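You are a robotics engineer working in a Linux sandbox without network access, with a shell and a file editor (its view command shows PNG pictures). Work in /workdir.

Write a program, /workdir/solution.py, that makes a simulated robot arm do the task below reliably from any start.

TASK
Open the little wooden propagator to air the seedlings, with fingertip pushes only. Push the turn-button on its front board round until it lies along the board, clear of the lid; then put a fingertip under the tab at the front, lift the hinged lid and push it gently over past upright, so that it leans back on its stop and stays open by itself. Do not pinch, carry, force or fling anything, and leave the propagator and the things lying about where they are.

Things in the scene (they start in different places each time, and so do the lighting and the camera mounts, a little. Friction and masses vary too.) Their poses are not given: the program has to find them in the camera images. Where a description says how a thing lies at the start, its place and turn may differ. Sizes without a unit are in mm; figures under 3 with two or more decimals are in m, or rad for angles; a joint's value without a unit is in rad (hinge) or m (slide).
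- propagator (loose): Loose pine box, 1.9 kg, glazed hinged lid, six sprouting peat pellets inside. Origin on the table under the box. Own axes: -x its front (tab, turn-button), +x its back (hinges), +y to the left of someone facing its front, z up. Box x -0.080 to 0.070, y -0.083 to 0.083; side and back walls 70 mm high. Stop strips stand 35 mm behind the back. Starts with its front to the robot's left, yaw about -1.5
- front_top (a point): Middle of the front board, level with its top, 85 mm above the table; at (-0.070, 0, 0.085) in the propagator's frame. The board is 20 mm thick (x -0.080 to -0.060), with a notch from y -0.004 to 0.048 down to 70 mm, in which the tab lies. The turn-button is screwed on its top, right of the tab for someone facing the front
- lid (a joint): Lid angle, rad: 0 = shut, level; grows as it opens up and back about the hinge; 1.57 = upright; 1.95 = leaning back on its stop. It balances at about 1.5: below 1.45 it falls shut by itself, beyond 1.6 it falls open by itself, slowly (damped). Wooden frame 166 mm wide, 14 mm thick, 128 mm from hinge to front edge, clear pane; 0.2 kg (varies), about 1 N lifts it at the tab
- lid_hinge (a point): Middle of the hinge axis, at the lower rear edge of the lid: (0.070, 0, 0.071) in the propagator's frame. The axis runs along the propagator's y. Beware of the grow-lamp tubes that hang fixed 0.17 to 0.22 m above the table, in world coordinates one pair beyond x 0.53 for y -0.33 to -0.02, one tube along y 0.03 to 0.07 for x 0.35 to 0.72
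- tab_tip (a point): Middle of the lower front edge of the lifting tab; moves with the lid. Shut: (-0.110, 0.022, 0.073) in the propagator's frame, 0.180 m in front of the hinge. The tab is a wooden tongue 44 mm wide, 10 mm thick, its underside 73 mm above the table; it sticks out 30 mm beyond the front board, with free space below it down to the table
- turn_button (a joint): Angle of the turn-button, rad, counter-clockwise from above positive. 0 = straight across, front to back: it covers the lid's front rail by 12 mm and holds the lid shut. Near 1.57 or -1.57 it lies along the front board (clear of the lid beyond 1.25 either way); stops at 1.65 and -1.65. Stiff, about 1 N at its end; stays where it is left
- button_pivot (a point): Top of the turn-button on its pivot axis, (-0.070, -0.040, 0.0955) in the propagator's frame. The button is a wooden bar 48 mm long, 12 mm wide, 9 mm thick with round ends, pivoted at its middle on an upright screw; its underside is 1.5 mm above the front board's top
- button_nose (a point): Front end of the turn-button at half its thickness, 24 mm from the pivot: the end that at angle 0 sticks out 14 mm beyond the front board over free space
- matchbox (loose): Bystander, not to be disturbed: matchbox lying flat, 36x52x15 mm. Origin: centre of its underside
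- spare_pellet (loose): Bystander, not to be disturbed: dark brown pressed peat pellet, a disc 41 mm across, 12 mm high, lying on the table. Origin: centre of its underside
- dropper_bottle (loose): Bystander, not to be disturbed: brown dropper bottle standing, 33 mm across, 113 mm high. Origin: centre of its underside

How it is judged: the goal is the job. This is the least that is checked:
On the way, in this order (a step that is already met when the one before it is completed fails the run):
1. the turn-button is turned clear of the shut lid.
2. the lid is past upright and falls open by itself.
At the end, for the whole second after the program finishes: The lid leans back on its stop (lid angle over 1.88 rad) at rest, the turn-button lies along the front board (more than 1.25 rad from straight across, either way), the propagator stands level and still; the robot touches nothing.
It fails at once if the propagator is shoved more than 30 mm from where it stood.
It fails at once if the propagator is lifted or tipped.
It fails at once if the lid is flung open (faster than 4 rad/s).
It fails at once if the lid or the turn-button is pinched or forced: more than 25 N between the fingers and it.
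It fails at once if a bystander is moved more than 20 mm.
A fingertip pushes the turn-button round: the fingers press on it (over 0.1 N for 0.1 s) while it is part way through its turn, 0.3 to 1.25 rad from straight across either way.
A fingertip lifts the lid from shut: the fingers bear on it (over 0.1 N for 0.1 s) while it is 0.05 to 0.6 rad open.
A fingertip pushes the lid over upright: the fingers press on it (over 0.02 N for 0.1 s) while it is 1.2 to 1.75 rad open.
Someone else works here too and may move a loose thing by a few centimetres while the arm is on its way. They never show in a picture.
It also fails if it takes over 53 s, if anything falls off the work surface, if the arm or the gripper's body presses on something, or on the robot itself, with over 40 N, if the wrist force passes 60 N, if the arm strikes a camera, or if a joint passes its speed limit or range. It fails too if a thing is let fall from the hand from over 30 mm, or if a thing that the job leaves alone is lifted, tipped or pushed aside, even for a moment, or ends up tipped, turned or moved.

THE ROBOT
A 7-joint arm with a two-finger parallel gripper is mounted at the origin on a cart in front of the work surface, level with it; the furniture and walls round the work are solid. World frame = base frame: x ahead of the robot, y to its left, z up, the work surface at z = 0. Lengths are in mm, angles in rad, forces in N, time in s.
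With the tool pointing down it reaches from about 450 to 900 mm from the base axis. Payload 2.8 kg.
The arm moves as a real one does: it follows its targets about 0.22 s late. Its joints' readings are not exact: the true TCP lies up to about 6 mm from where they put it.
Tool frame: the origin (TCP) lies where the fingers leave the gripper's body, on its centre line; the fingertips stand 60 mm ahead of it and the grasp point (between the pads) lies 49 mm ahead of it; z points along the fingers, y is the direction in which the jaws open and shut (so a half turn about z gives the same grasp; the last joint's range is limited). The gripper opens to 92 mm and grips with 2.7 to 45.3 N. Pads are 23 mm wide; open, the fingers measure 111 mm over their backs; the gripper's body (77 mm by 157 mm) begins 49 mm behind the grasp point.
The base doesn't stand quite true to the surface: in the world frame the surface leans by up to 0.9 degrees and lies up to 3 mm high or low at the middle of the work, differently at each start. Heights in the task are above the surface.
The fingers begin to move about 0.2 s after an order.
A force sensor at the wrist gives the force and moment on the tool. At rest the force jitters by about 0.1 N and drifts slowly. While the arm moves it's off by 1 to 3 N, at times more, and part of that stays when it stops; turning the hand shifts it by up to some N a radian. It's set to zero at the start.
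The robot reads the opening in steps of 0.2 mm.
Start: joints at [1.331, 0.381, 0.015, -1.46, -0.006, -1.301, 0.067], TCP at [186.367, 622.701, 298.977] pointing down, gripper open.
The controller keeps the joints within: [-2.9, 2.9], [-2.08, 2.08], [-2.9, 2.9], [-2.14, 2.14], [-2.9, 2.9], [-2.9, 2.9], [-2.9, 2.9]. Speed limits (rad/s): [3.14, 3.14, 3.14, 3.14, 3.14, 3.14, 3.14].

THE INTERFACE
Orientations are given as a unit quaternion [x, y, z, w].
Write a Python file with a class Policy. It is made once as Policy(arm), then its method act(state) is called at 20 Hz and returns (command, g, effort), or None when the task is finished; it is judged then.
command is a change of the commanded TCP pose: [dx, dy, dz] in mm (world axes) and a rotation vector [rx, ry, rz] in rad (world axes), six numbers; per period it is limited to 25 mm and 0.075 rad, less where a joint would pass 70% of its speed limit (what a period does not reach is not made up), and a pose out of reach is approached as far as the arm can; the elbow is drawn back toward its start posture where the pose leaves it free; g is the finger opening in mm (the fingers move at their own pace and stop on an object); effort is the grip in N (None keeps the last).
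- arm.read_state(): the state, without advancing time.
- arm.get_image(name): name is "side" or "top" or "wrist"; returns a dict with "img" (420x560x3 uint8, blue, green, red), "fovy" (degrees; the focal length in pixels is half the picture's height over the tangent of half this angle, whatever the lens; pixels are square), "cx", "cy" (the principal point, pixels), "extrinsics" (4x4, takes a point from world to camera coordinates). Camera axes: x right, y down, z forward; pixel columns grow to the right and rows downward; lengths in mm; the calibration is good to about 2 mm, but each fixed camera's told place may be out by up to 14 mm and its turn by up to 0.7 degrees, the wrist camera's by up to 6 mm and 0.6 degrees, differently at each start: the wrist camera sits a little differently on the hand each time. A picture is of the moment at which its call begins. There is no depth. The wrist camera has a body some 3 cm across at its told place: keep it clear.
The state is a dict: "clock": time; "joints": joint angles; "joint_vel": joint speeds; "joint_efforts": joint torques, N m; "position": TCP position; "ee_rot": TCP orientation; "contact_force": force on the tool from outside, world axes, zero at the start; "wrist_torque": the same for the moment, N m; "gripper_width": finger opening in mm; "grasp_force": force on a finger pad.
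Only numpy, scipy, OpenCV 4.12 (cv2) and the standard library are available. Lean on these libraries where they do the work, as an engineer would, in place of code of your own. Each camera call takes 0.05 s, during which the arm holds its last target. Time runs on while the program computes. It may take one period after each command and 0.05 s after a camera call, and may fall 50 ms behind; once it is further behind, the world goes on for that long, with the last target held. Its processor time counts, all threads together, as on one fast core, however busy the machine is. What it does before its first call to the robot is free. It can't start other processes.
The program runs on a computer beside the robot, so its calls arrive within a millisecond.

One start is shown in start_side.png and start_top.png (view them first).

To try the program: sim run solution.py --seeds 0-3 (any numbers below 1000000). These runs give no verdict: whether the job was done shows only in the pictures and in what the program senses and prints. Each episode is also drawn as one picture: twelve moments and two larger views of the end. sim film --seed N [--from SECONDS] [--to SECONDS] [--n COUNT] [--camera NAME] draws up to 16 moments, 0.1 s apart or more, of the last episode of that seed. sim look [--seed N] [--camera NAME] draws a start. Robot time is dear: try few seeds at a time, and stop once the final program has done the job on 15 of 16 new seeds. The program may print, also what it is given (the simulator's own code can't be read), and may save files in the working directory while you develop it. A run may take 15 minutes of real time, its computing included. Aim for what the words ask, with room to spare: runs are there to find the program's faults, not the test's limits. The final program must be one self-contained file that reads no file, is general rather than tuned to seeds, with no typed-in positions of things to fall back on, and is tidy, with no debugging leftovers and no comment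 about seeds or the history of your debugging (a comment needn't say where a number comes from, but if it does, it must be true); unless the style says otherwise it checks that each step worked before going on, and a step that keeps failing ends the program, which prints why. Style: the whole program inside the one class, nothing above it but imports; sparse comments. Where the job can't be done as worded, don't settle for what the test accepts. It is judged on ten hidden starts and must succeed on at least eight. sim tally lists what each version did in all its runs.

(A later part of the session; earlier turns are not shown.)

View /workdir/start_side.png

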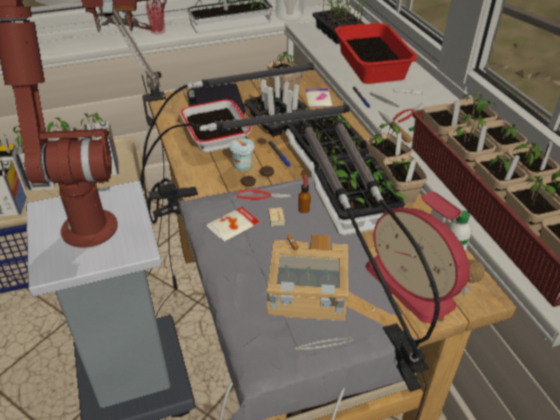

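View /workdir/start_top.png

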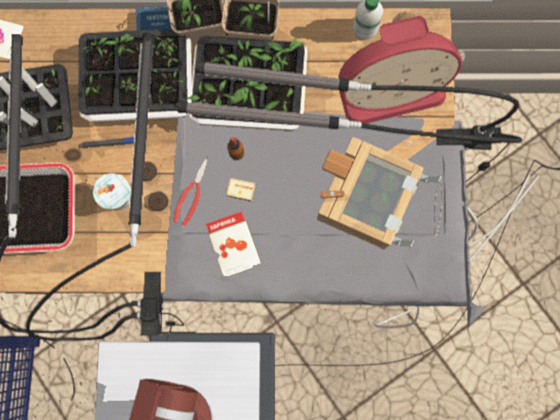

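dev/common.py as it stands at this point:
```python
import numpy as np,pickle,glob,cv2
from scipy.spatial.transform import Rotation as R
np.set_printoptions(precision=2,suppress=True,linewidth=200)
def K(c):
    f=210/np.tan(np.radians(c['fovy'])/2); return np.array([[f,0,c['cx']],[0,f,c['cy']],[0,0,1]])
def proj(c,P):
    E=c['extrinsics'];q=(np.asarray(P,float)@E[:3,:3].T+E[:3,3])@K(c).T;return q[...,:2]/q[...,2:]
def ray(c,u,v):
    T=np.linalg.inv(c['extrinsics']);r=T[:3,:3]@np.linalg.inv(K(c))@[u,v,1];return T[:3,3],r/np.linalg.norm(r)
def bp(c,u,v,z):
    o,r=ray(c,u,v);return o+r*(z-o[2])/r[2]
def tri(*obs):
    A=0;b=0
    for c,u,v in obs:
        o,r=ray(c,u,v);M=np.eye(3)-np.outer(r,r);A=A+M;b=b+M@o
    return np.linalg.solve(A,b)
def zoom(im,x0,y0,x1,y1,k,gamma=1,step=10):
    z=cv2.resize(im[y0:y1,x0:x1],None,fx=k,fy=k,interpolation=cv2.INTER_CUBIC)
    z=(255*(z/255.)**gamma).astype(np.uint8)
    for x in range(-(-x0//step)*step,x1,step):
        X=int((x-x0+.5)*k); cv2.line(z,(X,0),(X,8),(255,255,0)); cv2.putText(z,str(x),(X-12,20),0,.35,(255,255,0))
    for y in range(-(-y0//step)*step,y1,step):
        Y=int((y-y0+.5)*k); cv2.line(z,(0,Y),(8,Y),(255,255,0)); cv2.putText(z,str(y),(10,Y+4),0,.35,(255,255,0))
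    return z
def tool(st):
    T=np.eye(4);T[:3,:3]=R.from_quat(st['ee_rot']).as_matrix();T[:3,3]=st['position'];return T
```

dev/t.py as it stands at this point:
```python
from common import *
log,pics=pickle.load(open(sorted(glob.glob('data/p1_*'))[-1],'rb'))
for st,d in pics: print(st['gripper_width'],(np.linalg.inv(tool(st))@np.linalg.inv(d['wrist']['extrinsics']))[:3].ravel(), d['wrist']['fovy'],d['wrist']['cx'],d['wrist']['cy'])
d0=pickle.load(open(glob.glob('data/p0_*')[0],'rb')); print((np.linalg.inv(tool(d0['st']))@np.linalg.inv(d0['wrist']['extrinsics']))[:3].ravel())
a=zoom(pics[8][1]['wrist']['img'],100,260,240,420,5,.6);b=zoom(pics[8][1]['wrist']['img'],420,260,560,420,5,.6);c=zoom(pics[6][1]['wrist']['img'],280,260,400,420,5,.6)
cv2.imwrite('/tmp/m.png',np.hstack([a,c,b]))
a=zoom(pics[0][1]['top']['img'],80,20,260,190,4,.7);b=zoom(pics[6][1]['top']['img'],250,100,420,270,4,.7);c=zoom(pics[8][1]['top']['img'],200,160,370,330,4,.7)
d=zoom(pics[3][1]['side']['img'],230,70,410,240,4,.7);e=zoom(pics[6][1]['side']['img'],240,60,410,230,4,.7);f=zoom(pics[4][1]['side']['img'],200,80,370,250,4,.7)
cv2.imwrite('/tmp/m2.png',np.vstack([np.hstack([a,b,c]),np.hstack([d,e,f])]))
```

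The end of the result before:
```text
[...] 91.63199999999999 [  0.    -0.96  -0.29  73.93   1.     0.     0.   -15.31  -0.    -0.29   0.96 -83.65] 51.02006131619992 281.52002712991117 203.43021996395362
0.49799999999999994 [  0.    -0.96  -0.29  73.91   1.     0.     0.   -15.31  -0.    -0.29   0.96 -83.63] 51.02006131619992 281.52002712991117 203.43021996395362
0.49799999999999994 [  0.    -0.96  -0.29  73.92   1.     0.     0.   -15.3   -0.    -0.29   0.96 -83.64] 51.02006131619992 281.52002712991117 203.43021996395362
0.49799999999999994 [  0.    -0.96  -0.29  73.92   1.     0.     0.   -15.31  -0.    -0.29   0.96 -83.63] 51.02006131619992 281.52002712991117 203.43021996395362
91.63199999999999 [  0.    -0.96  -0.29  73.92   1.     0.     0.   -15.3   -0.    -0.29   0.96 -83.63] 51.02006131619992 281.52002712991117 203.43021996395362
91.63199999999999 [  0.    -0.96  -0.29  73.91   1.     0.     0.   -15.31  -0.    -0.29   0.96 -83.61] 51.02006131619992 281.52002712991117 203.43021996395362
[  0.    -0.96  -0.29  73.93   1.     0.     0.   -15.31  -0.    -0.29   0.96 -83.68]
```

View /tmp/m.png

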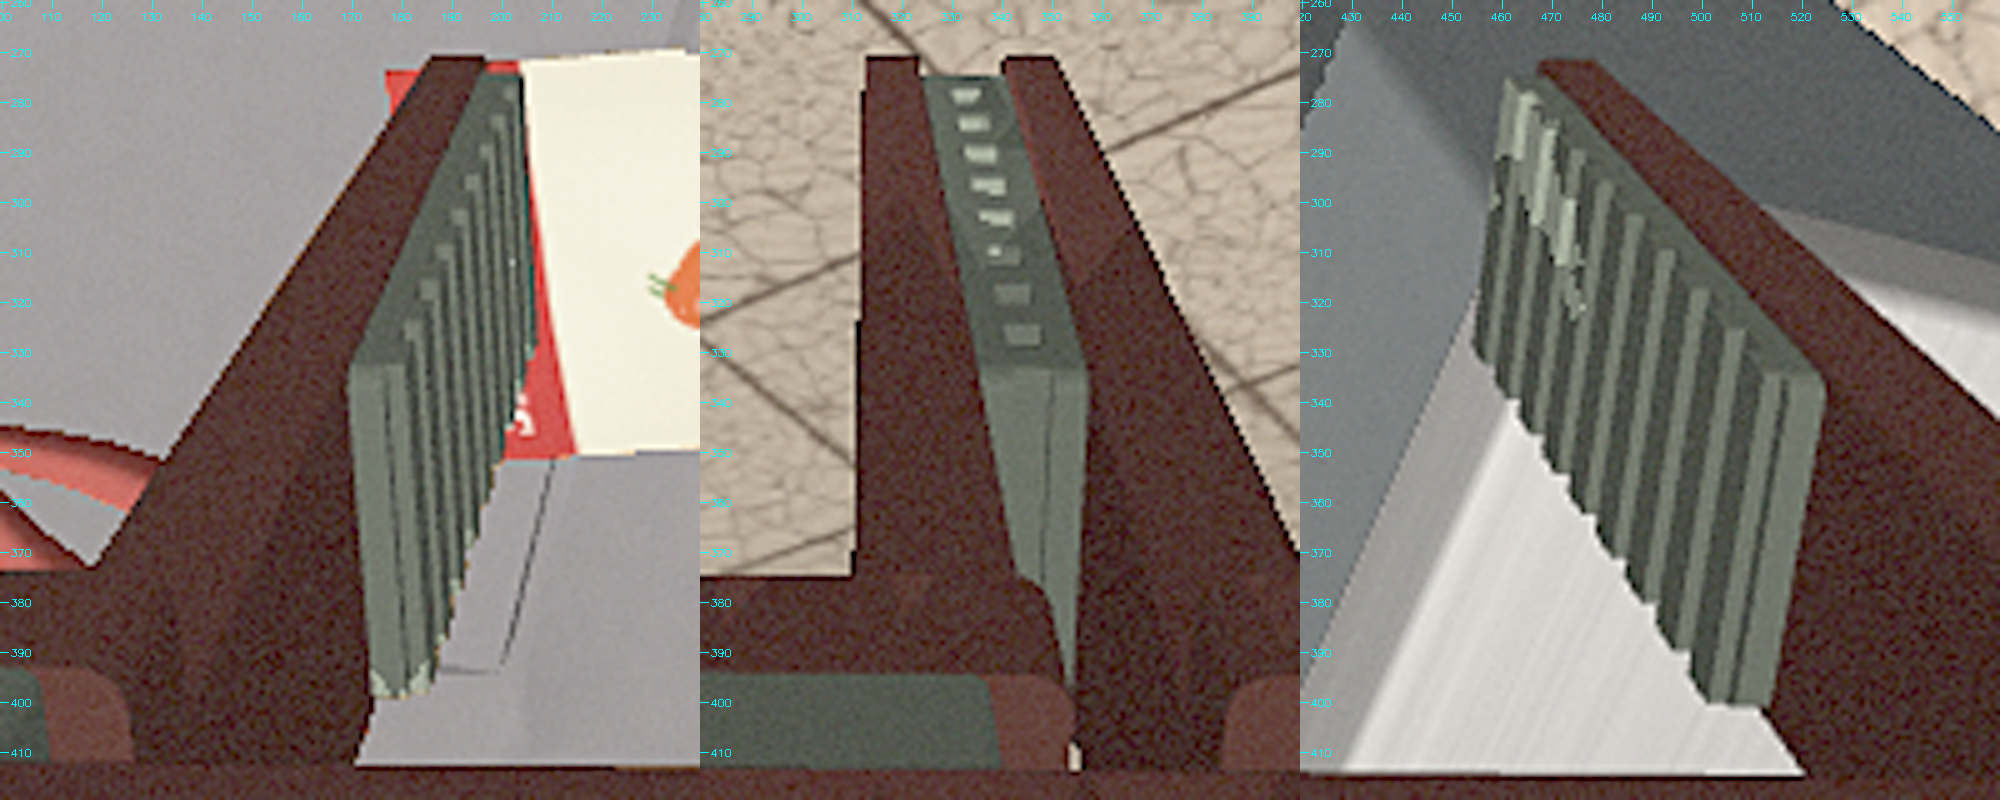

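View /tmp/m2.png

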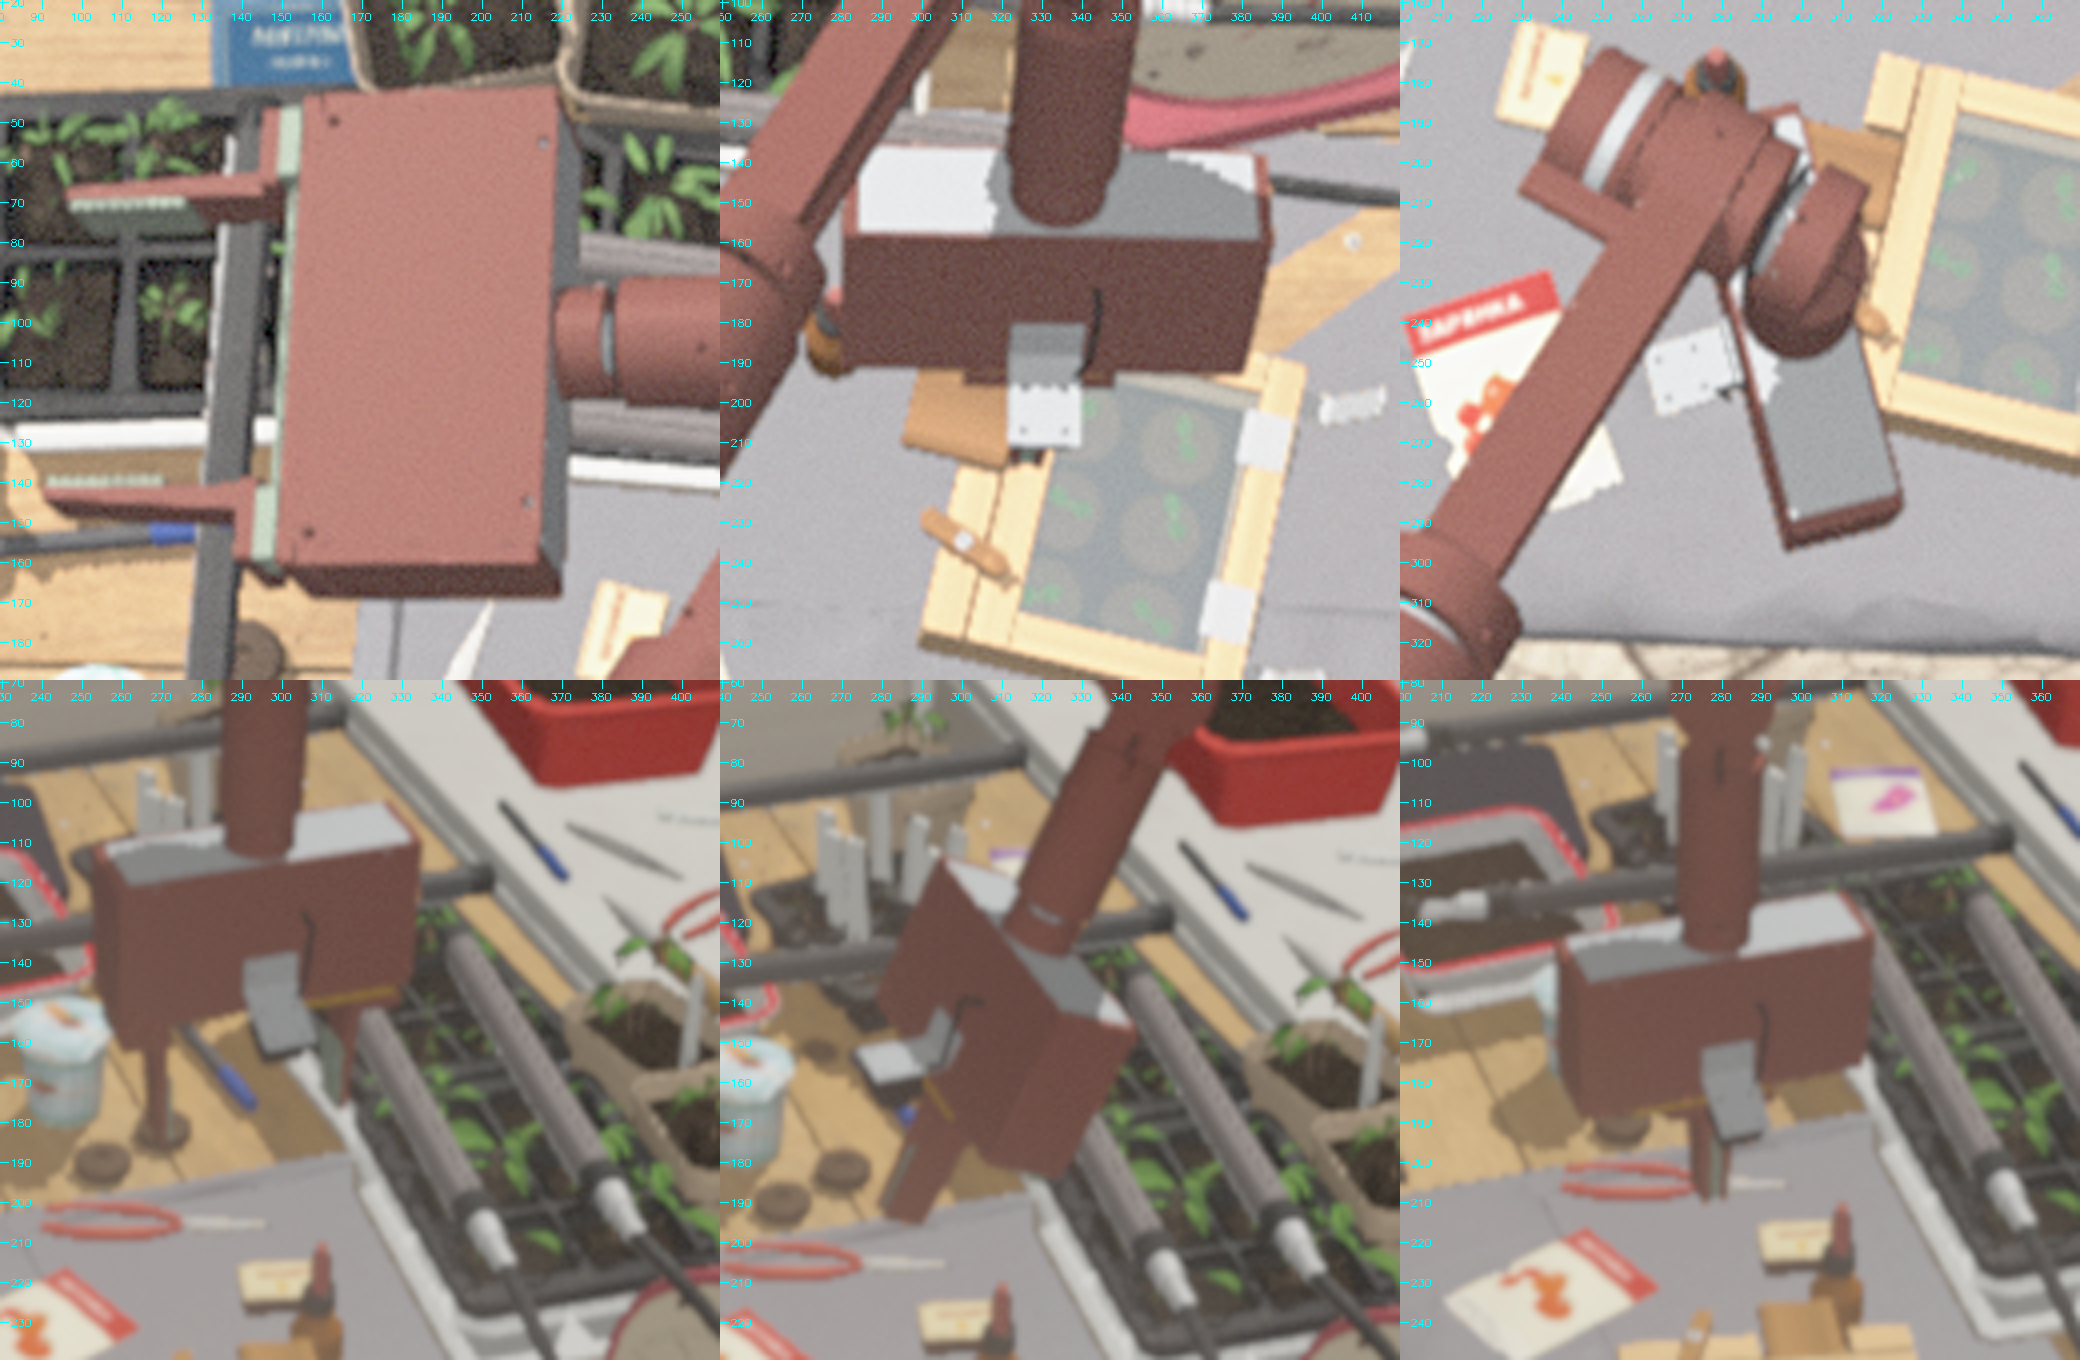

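```bash
cd /workdir/dev; cat > t.py <<'E'
from common import *
log,pics=pickle.load(open(sorted(glob.glob('data/p1_*'))[-1],'rb'))
cv2.imwrite('/tmp/m.png',zoom(pics[7][1]['wrist']['img'],160,10,520,330,4,1))
cv2.imwrite('/tmp/m2.png',zoom(pics[3][1]['wrist']['img'],150,110,440,420,4,1))
w=lambda i:pics[i][1]['wrist']
print('shade L',tri((w(0),208,200),(w(1),215,187)),'R',tri((w(0),375,228),(w(1),367,207)),'top',tri((w(0),315,20),(w(1),318,20)),'elbow',tri((w(0),115,118),(w(1),200,102)), 'joint',tri((w(0),255,100),(w(1),270,95)))
print('bottle top',tri((w(3),411,161),(w(4),521,187),(w(8),12,194)))
E
python3 t.py
```

View /tmp/m.png

View /tmp/m2.png

```text
shade L [379.04 334.27 411.75] R [564.78 356.37 383.83] top [490.95 387.66 596.62] elbow [107.67 831.18 401.78] joint [427.37 407.01 510.09]
bottle top [ 489.6  -203.92  126.62]
```

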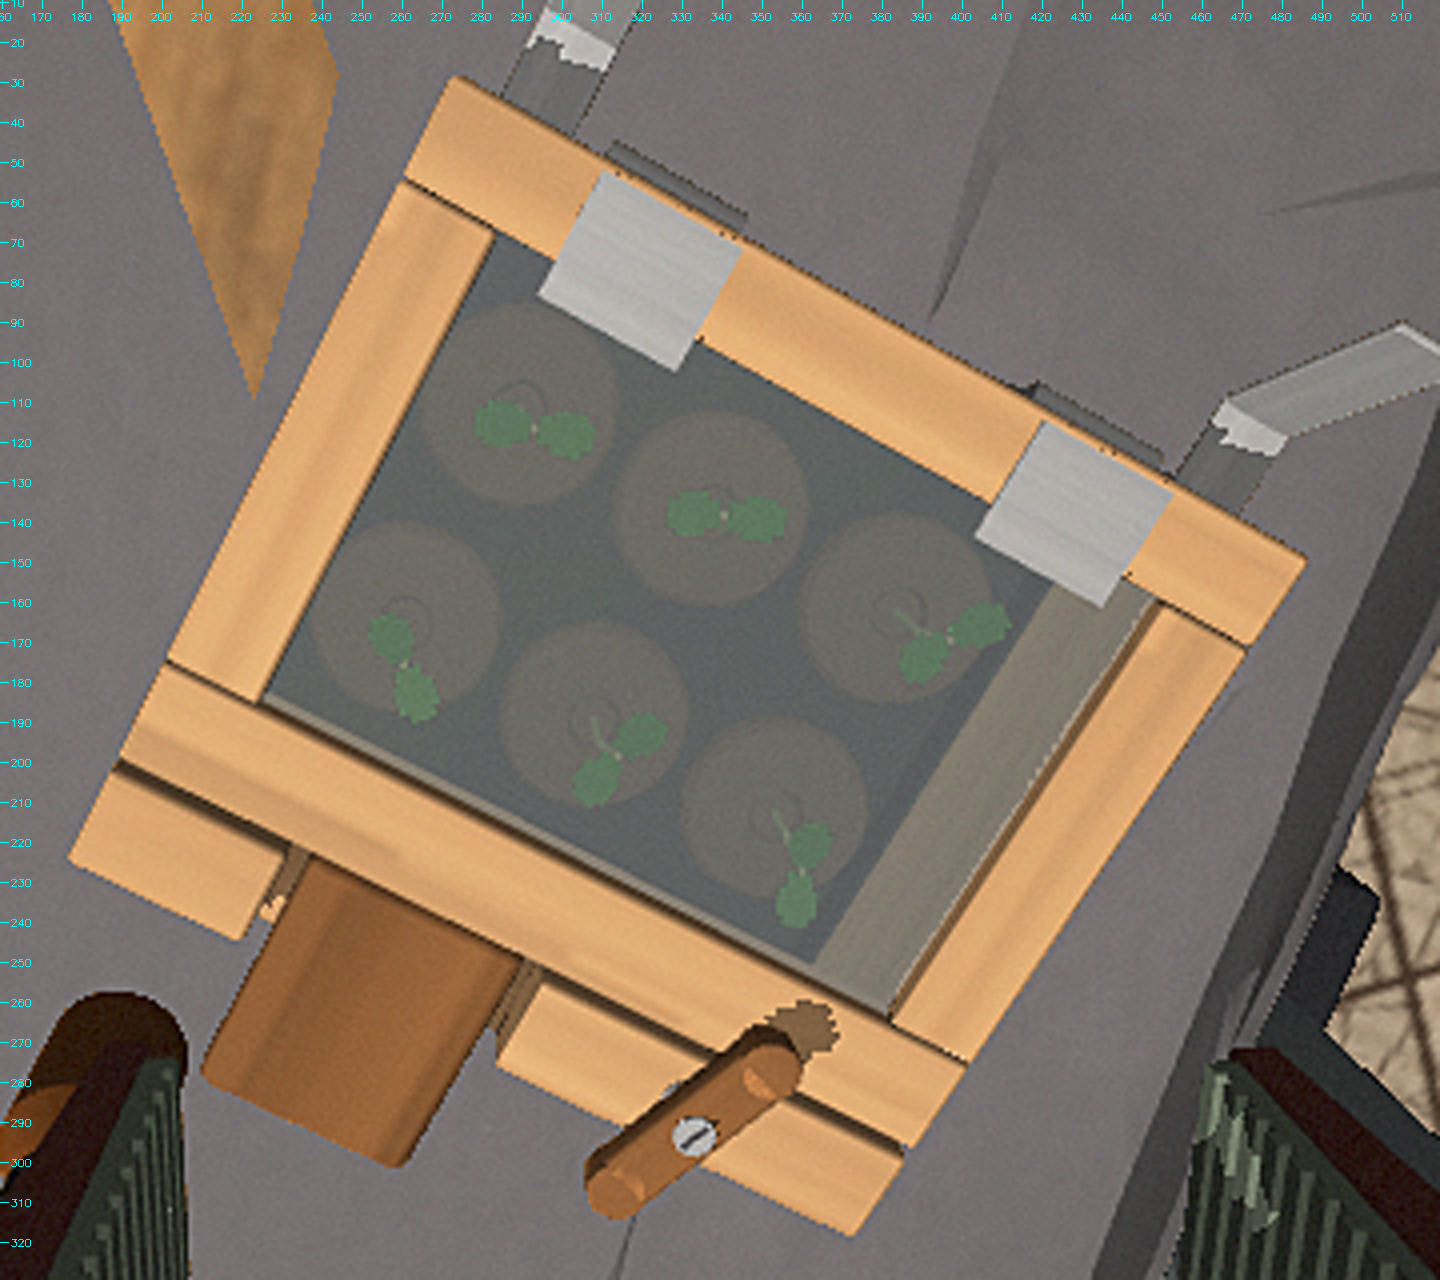

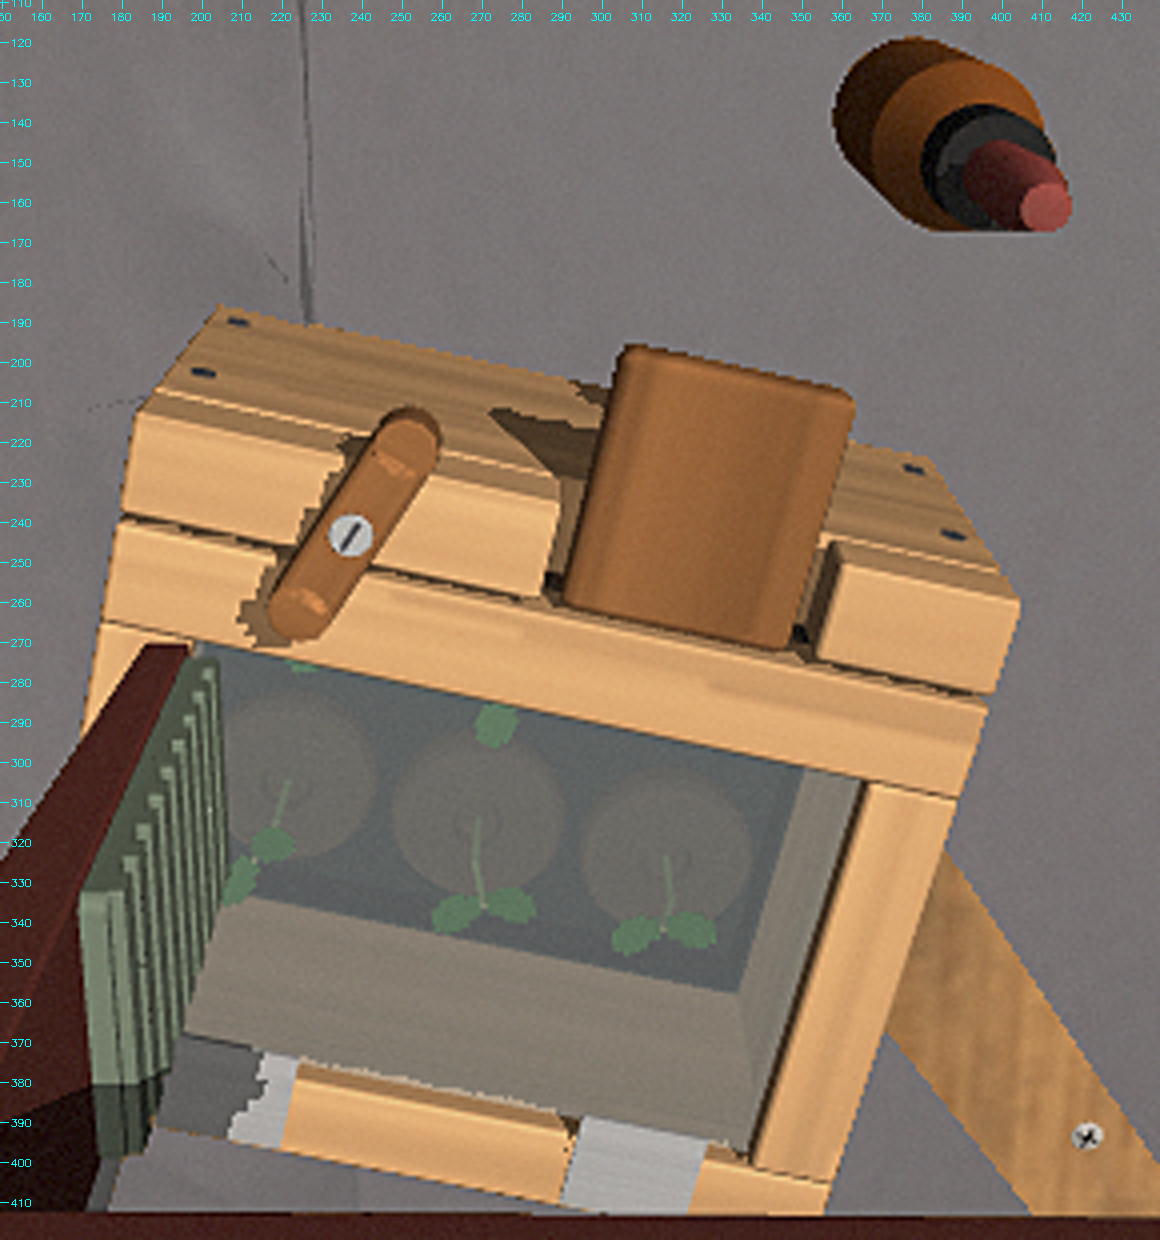

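```bash
cd /workdir/dev; cat > t.py <<'E'
from common import *
from scipy.optimize import least_squares
from scipy.ndimage import map_coordinates
log,pics=pickle.load(open(sorted(glob.glob('data/p1_*'))[-1],'rb'))
# elbow predictor
Q=np.array([l[0]['joints'] for l in log]);P=np.array([l[0]['position'] for l in log]);Z=R.from_quat([l[0]['ee_rot'] for l in log]).apply([0,0,1])
def bend(P,Z,sg):
    W=P-234.9*Z-[0,0,210.6];w=W
    for _ in range(3):
        d=np.linalg.norm(w,axis=1);b=2*np.arccos(d/971.5);az=np.arctan2(w[:,1],w[:,0]);el=np.arcsin(w[:,2]/d)-b/2
        f=np.c_[np.cos(el)*np.cos(az),np.cos(el)*np.sin(az),np.sin(el)];a=np.cross(f,Z);w=W+sg*40*a/np.linalg.norm(a,axis=1)[:,None]
    return b
for i in range(0,len(Q),30): print(Q[i],bend(P,Z,1)[i].round(2),bend(P,Z,-1)[i].round(2))
for l in log[395:425:2]: print(l[0]['clock'],l[0]['position']-l[1],l[0]['contact_force'])
# bundle
def edges():
    E=[]
    def seg(a,b,n,k,m=14):
        for u in np.linspace(0,1,m): E.append((*(np.array(a)+(np.array(b)-a)*u),85,*n,0,k))
    for s in(1,-1):
        seg((-76,83*s),(66,83*s),(0,s),0,30); seg((-36,66*s),(38,66*s),(0,-s),1,20)
    seg((70,-20),(70,20),(1,0),2);seg((70,-79),(70,-74),(1,0),2,3);seg((70,79),(70,74),(1,0),2,3)
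    seg((-80,52),(-80,79),(-1,0),3);seg((-80,-79),(-80,-68),(-1,0),3,6)
    seg((-42,-60),(-42,60),(1,0),4,25);seg((54,-22),(54,22),(-1,0),5)
    return np.array(E)
E=edges()
views=[2,3,4,5,6,7,8]
def cam(i,x):
    st,d=pics[i];c=dict(d['wrist']);T=tool(st);M=np.linalg.inv(T)@np.linalg.inv(c['extrinsics'])
    M[:3,3]+=x[6:9];M[:3,:3]=R.from_rotvec(x[9:12]/100).as_matrix()@M[:3,:3];c['extrinsics']=np.linalg.inv(T@M);return c
def pts(x): return E[:,:3]+E[:,3:6]*x[12+E[:,6].astype(int)][:,None]
def W(x,p): return R.from_rotvec([x[4]/100,x[5]/100,0]).apply(R.from_euler('z',x[3]).apply(p))+x[:3]
man={3:[((-70,-40,96),(237,243))],7:[((-70,-40,96),(333,293.5)),((70,83,85),(273,28)),((70,-83,85),(486,149)),((-80,83,85),(176.5,224)),((-80,-83,85),(372,318))],4:[((-70,-40,96),(284,289))],6:[((-70,-40,96),(285,130))],8:[((-70,-40,96),(241,136))],2:[((-70,-40,96),(199,233))],5:[((-70,-40,96),(283,60))]}
x=np.zeros(18);x[:4]=390,-310,0,-1.8
f=lambda x:np.concatenate([(proj(cam(i,x),W(x,p))-uv).ravel() for i in man for p,uv in man[i]]+[x[4:6],x[9:]*2,x[6:9]/6])
x=least_squares(f,x).x;print(x,f(x))
for rng in(6,4,3):
    obs={}
    for i in views:
        c=cam(i,x);im=c['img'].astype(np.float32);s=np.minimum(im[...,2]-im[...,0],2*(im[...,1]-im[...,0]))
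        p=W(x,pts(x));n=W(x,pts(x)+E[:,3:6])-p;t=np.cross(n,[0,0,1]);uv=proj(c,p);tt=proj(c,p+t)-uv;nn=tt[:,::-1]*[1,-1];nn/=np.linalg.norm(nn,axis=1)[:,None];nn*=np.sign(((proj(c,p+n)-uv)*nn).sum(1))[:,None]
        o=np.linalg.inv(c['extrinsics'])[:3,3];ok=((o-p)*n).sum(1)<0
        k=np.arange(-rng,rng+.01,.25);q=uv[:,None]+nn[:,None]*k[:,None]
        g=cv2.GaussianBlur(s,(0,0),.8);S=lambda q:map_coordinates(g,[q[...,1],q[...,0]],order=1,cval=np.nan)
        d=S(q-nn[:,None])-S(q+nn[:,None]);ok&=~np.isnan(d).any(1);d=np.nan_to_num(d);j=d.argmax(1);ok&=d.max(1)>35;ok&=(uv[:,1]<268)|((uv[:,0]>215)&(uv[:,0]<300)&(uv[:,1]<370))
        obs[i]=(ok,q[np.arange(len(q)),j],nn)
    def res(x,i):
        ok,q,nn=obs[i];return ((proj(cam(i,x),W(x,pts(x)))-q)*nn).sum(1)[ok]
    f=lambda x:np.concatenate([res(x,i) for i in views]+[x[4:6],x[9:12],x[6:9]/6,x[12:]/3])
    x=least_squares(f,x,loss='soft_l1').x;print(x,[(obs[i][0].sum(),res(x,i).std().round(2)) for i in views])
c=cam(8,x);T=tool(pics[8][0]);c['extrinsics']=c['extrinsics']@T
for nm,uv in dict(Lin=(196.5,270.5),Lout=(185.5,270.5),Rin=(467.3,271.5),Rout=(478.7,271.5),Cl=(312.7,270.5),Cr=(351,270.5),padL=(204,274.5),padLfar=(206.5,329),padR=(460.5,275),padRfar=(454.5,330)).items(): print(nm,bp(c,*uv,60))
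print('bottle',tri((cam(3,x),411,161),(cam(4,x),521,187),(cam(8,x),12,194)))
print('screw',tri(*[(cam(i,x),*man[i][0][1]) for i in man]),W(x,[-70,-40,95.5]))
print('tube white', tri((cam(2,x),385,345),(cam(7,x),57,210)),tri((cam(2,x),389,322),(cam(7,x),48,262)))
t=pics[4][1]['top'];s=pics[4][1]['side']
for a,b in (((338,142),(351,201)),((345,100),(383,193)),((172,130),(311,147))):print(tri((t,*a),(s,*b)))
cv2.imwrite('/tmp/m.png',np.vstack([zoom(t['img'],150,10,560,200,4,step=20),zoom(s['img'],150,120,560,400,4,step=20)]))
E
python3 t.py
```

View /tmp/m.png

```text
[ 1.33  0.38  0.02 -1.46 -0.   -1.3   0.07] 1.46 1.46
[ 1.43  0.   -0.05 -1.92 -0.   -1.22  0.1 ] 1.92 1.92
[ 1.31 -0.   -0.19 -1.93 -0.01 -1.22  0.11] 1.96 1.95
[ 0.99  0.03 -0.39 -1.9   0.01 -1.21  0.11] 1.95 1.95
[ 0.78  0.01 -0.4  -1.87 -0.   -1.27 -0.02] 1.92 1.92
[ 0.49 -0.02 -0.4  -1.78 -0.01 -1.37 -0.83] 1.83 1.83
[ 0.17  0.01 -0.35 -1.66  0.16 -1.48 -1.52] 1.7 1.73
[-0.24  0.13 -0.24 -1.58  1.07 -1.9  -1.87] 1.61 1.75
[-0.44  0.15 -0.04 -1.64  1.33 -2.   -1.88] 1.65 1.81
[-0.56  0.5   0.28 -1.18  1.24 -2.15 -1.76] 1.14 1.29
[-0.65  0.42  0.36 -1.22  0.91 -2.06 -1.83] 1.17 1.3
[-0.49  0.11  0.17 -1.55  0.13 -1.55 -1.93] 1.53 1.55
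[-0.39  0.07  0.06 -1.68 -0.   -1.39 -1.9 ] 1.67 1.67
[-0.38  0.07 -0.03 -1.86  0.   -1.21 -1.99] 1.87 1.87
[-0.36  0.08 -0.07 -1.99 -0.01 -1.06 -2.  ] 2.0 2.0
[-0.13 -0.06 -0.04 -2.11 -0.68 -1.08 -1.41] 2.12 2.01
[-0.17  0.14 -0.09 -1.86 -0.45 -1.37 -0.92] 1.88 1.8
[-0.31  0.29 -0.15 -1.65 -0.13 -1.57 -0.44] 1.67 1.64
[-0.36  0.23 -0.24 -1.67  0.04 -1.34  0.4 ] 1.71 1.7
[-0.41  0.16 -0.19 -1.76  0.03 -1.23  0.69] 1.78 1.78
[-0.33 -0.06 -0.17 -2.06 -0.01 -1.14  0.81] 2.08 2.08
20.35 [ 9.67 -0.39 20.83] [ 0.57 -0.26  0.71]
20.45 [ 9.23 -0.37 19.75] [ 0.81 -0.31  0.13]
20.55 [ 8.03 -0.37 16.96] [ 0.5  -0.08  0.08]
20.65 [ 5.96 -0.52 12.46] [ 0.47 -0.43 -0.09]
20.75 [ 3.18 -0.97  6.75] [ 0.42 -0.16 -0.43]
20.85 [ 1.49 -0.98  3.15] [ 0.54 -0.2   0.13]
20.95 [ 1.06 -0.71  1.54] [ 0.34 -0.11  0.19]
21.05 [ 0.92 -0.53  0.85] [ 0.4  -0.04  0.25]
21.15 [ 0.9  -0.39  0.55] [ 0.6  -0.07  0.43]
21.25 [ 0.88 -0.3   0.41] [0.53 0.1  0.29]
21.5 [ 0.77 -0.23  0.01] [0.56 0.02 0.32]
21.6 [ 0.85 -0.11 -1.73] [ 0.39 -0.34  0.24]
21.7 [ 0.89 -0.11 -5.1 ] [ 0.27  0.01 -0.06]
21.8 [ 0.62 -0.42 -7.95] [ 0.41 -0.29  0.06]
21.9 [  0.1   -1.04 -10.03] [ 0.37  0.62 -0.04]
[ 407.11 -341.57   -0.65   -1.79   -0.17   -0.24    6.94   -3.35   -1.26    0.1    -0.05    0.52    0.      0.      0.      0.      0.      0.  ] [ 0.48  0.2  -0.58 -1.16 -0.15 -0.07  0.04  0.47 -0.22  0.35  0.4   1.13 -0.41 -0.19  0.03 -0.66  0.61 -0.25 -0.49 -0.18  0.07  0.35 -0.17 -0.24  0.19 -0.11  1.03  0.    0.    0.    0.    0.    0.
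  1.16 -0.56 -0.21]
[ 407.76 -342.65   -0.08   -1.79   -0.33   -1.11    5.4    -1.1    -0.41    0.84    0.33    0.76   -0.24    0.81   -1.33    0.82    2.33    0.  ] [(np.int64(56), np.float64(0.29)), (np.int64(25), np.float64(0.25)), (np.int64(19), np.float64(0.26)), (np.int64(118), np.float64(0.28)), (np.int64(68), np.float64(0.24)), (np.int64(104), np.float64(0.19)), (np.int64(48), np.float64(0.18))]
[ 407.77 -342.62    0.06   -1.79   -0.41   -1.09    5.28   -1.15   -0.5     0.82    0.35    0.74   -0.26    0.82   -1.24    0.77    2.42    0.  ] [(np.int64(54), np.float64(0.24)), (np.int64(23), np.float64(0.3)), (np.int64(10), np.float64(0.24)), (np.int64(118), np.float64(0.37)), (np.int64(67), np.float64(0.18)), (np.int64(104), np.float64(0.21)), (np.int64(46), np.float64(0.16))]
[ 407.76 -342.63    0.04   -1.79   -0.39   -1.09    5.34   -1.1    -0.5     0.83    0.34    0.75   -0.26    0.83   -1.24    0.77    2.4     0.  ] [(np.int64(54), np.float64(0.25)), (np.int64(23), np.float64(0.27)), (np.int64(10), np.float64(0.2)), (np.int64(118), np.float64(0.38)), (np.int64(67), np.float64(0.2)), (np.int64(104), np.float64(0.21)), (np.int64(46), np.float64(0.13))]
Lin [ 12.   -48.44  60.  ]
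Lout [ 12.01 -52.38  60.  ]
Rin [11.37 48.18 60.  ]
Rout [11.36 52.23 60.  ]
Cl [11.9  -6.87 60.  ]
Cr [11.86  6.79 60.  ]
padL [ 10.43 -45.84  60.  ]
padLfar [-11.82 -46.15  60.  ]
padR [10.01 45.92 60.  ]
padRfar [-12.36  46.11  60.  ]
bottle [ 495.57 -202.66  112.71]
screw [ 383.24 -264.03   96.13] [ 383.2  -265.15   94.98]
tube white [ 540.06 -318.63  195.29] [ 539.49 -295.23  200.81]
[ 523.35 -307.31  218.73]
[ 593.1  -317.88  231.57]
[555.1  -12.02 167.09]
```

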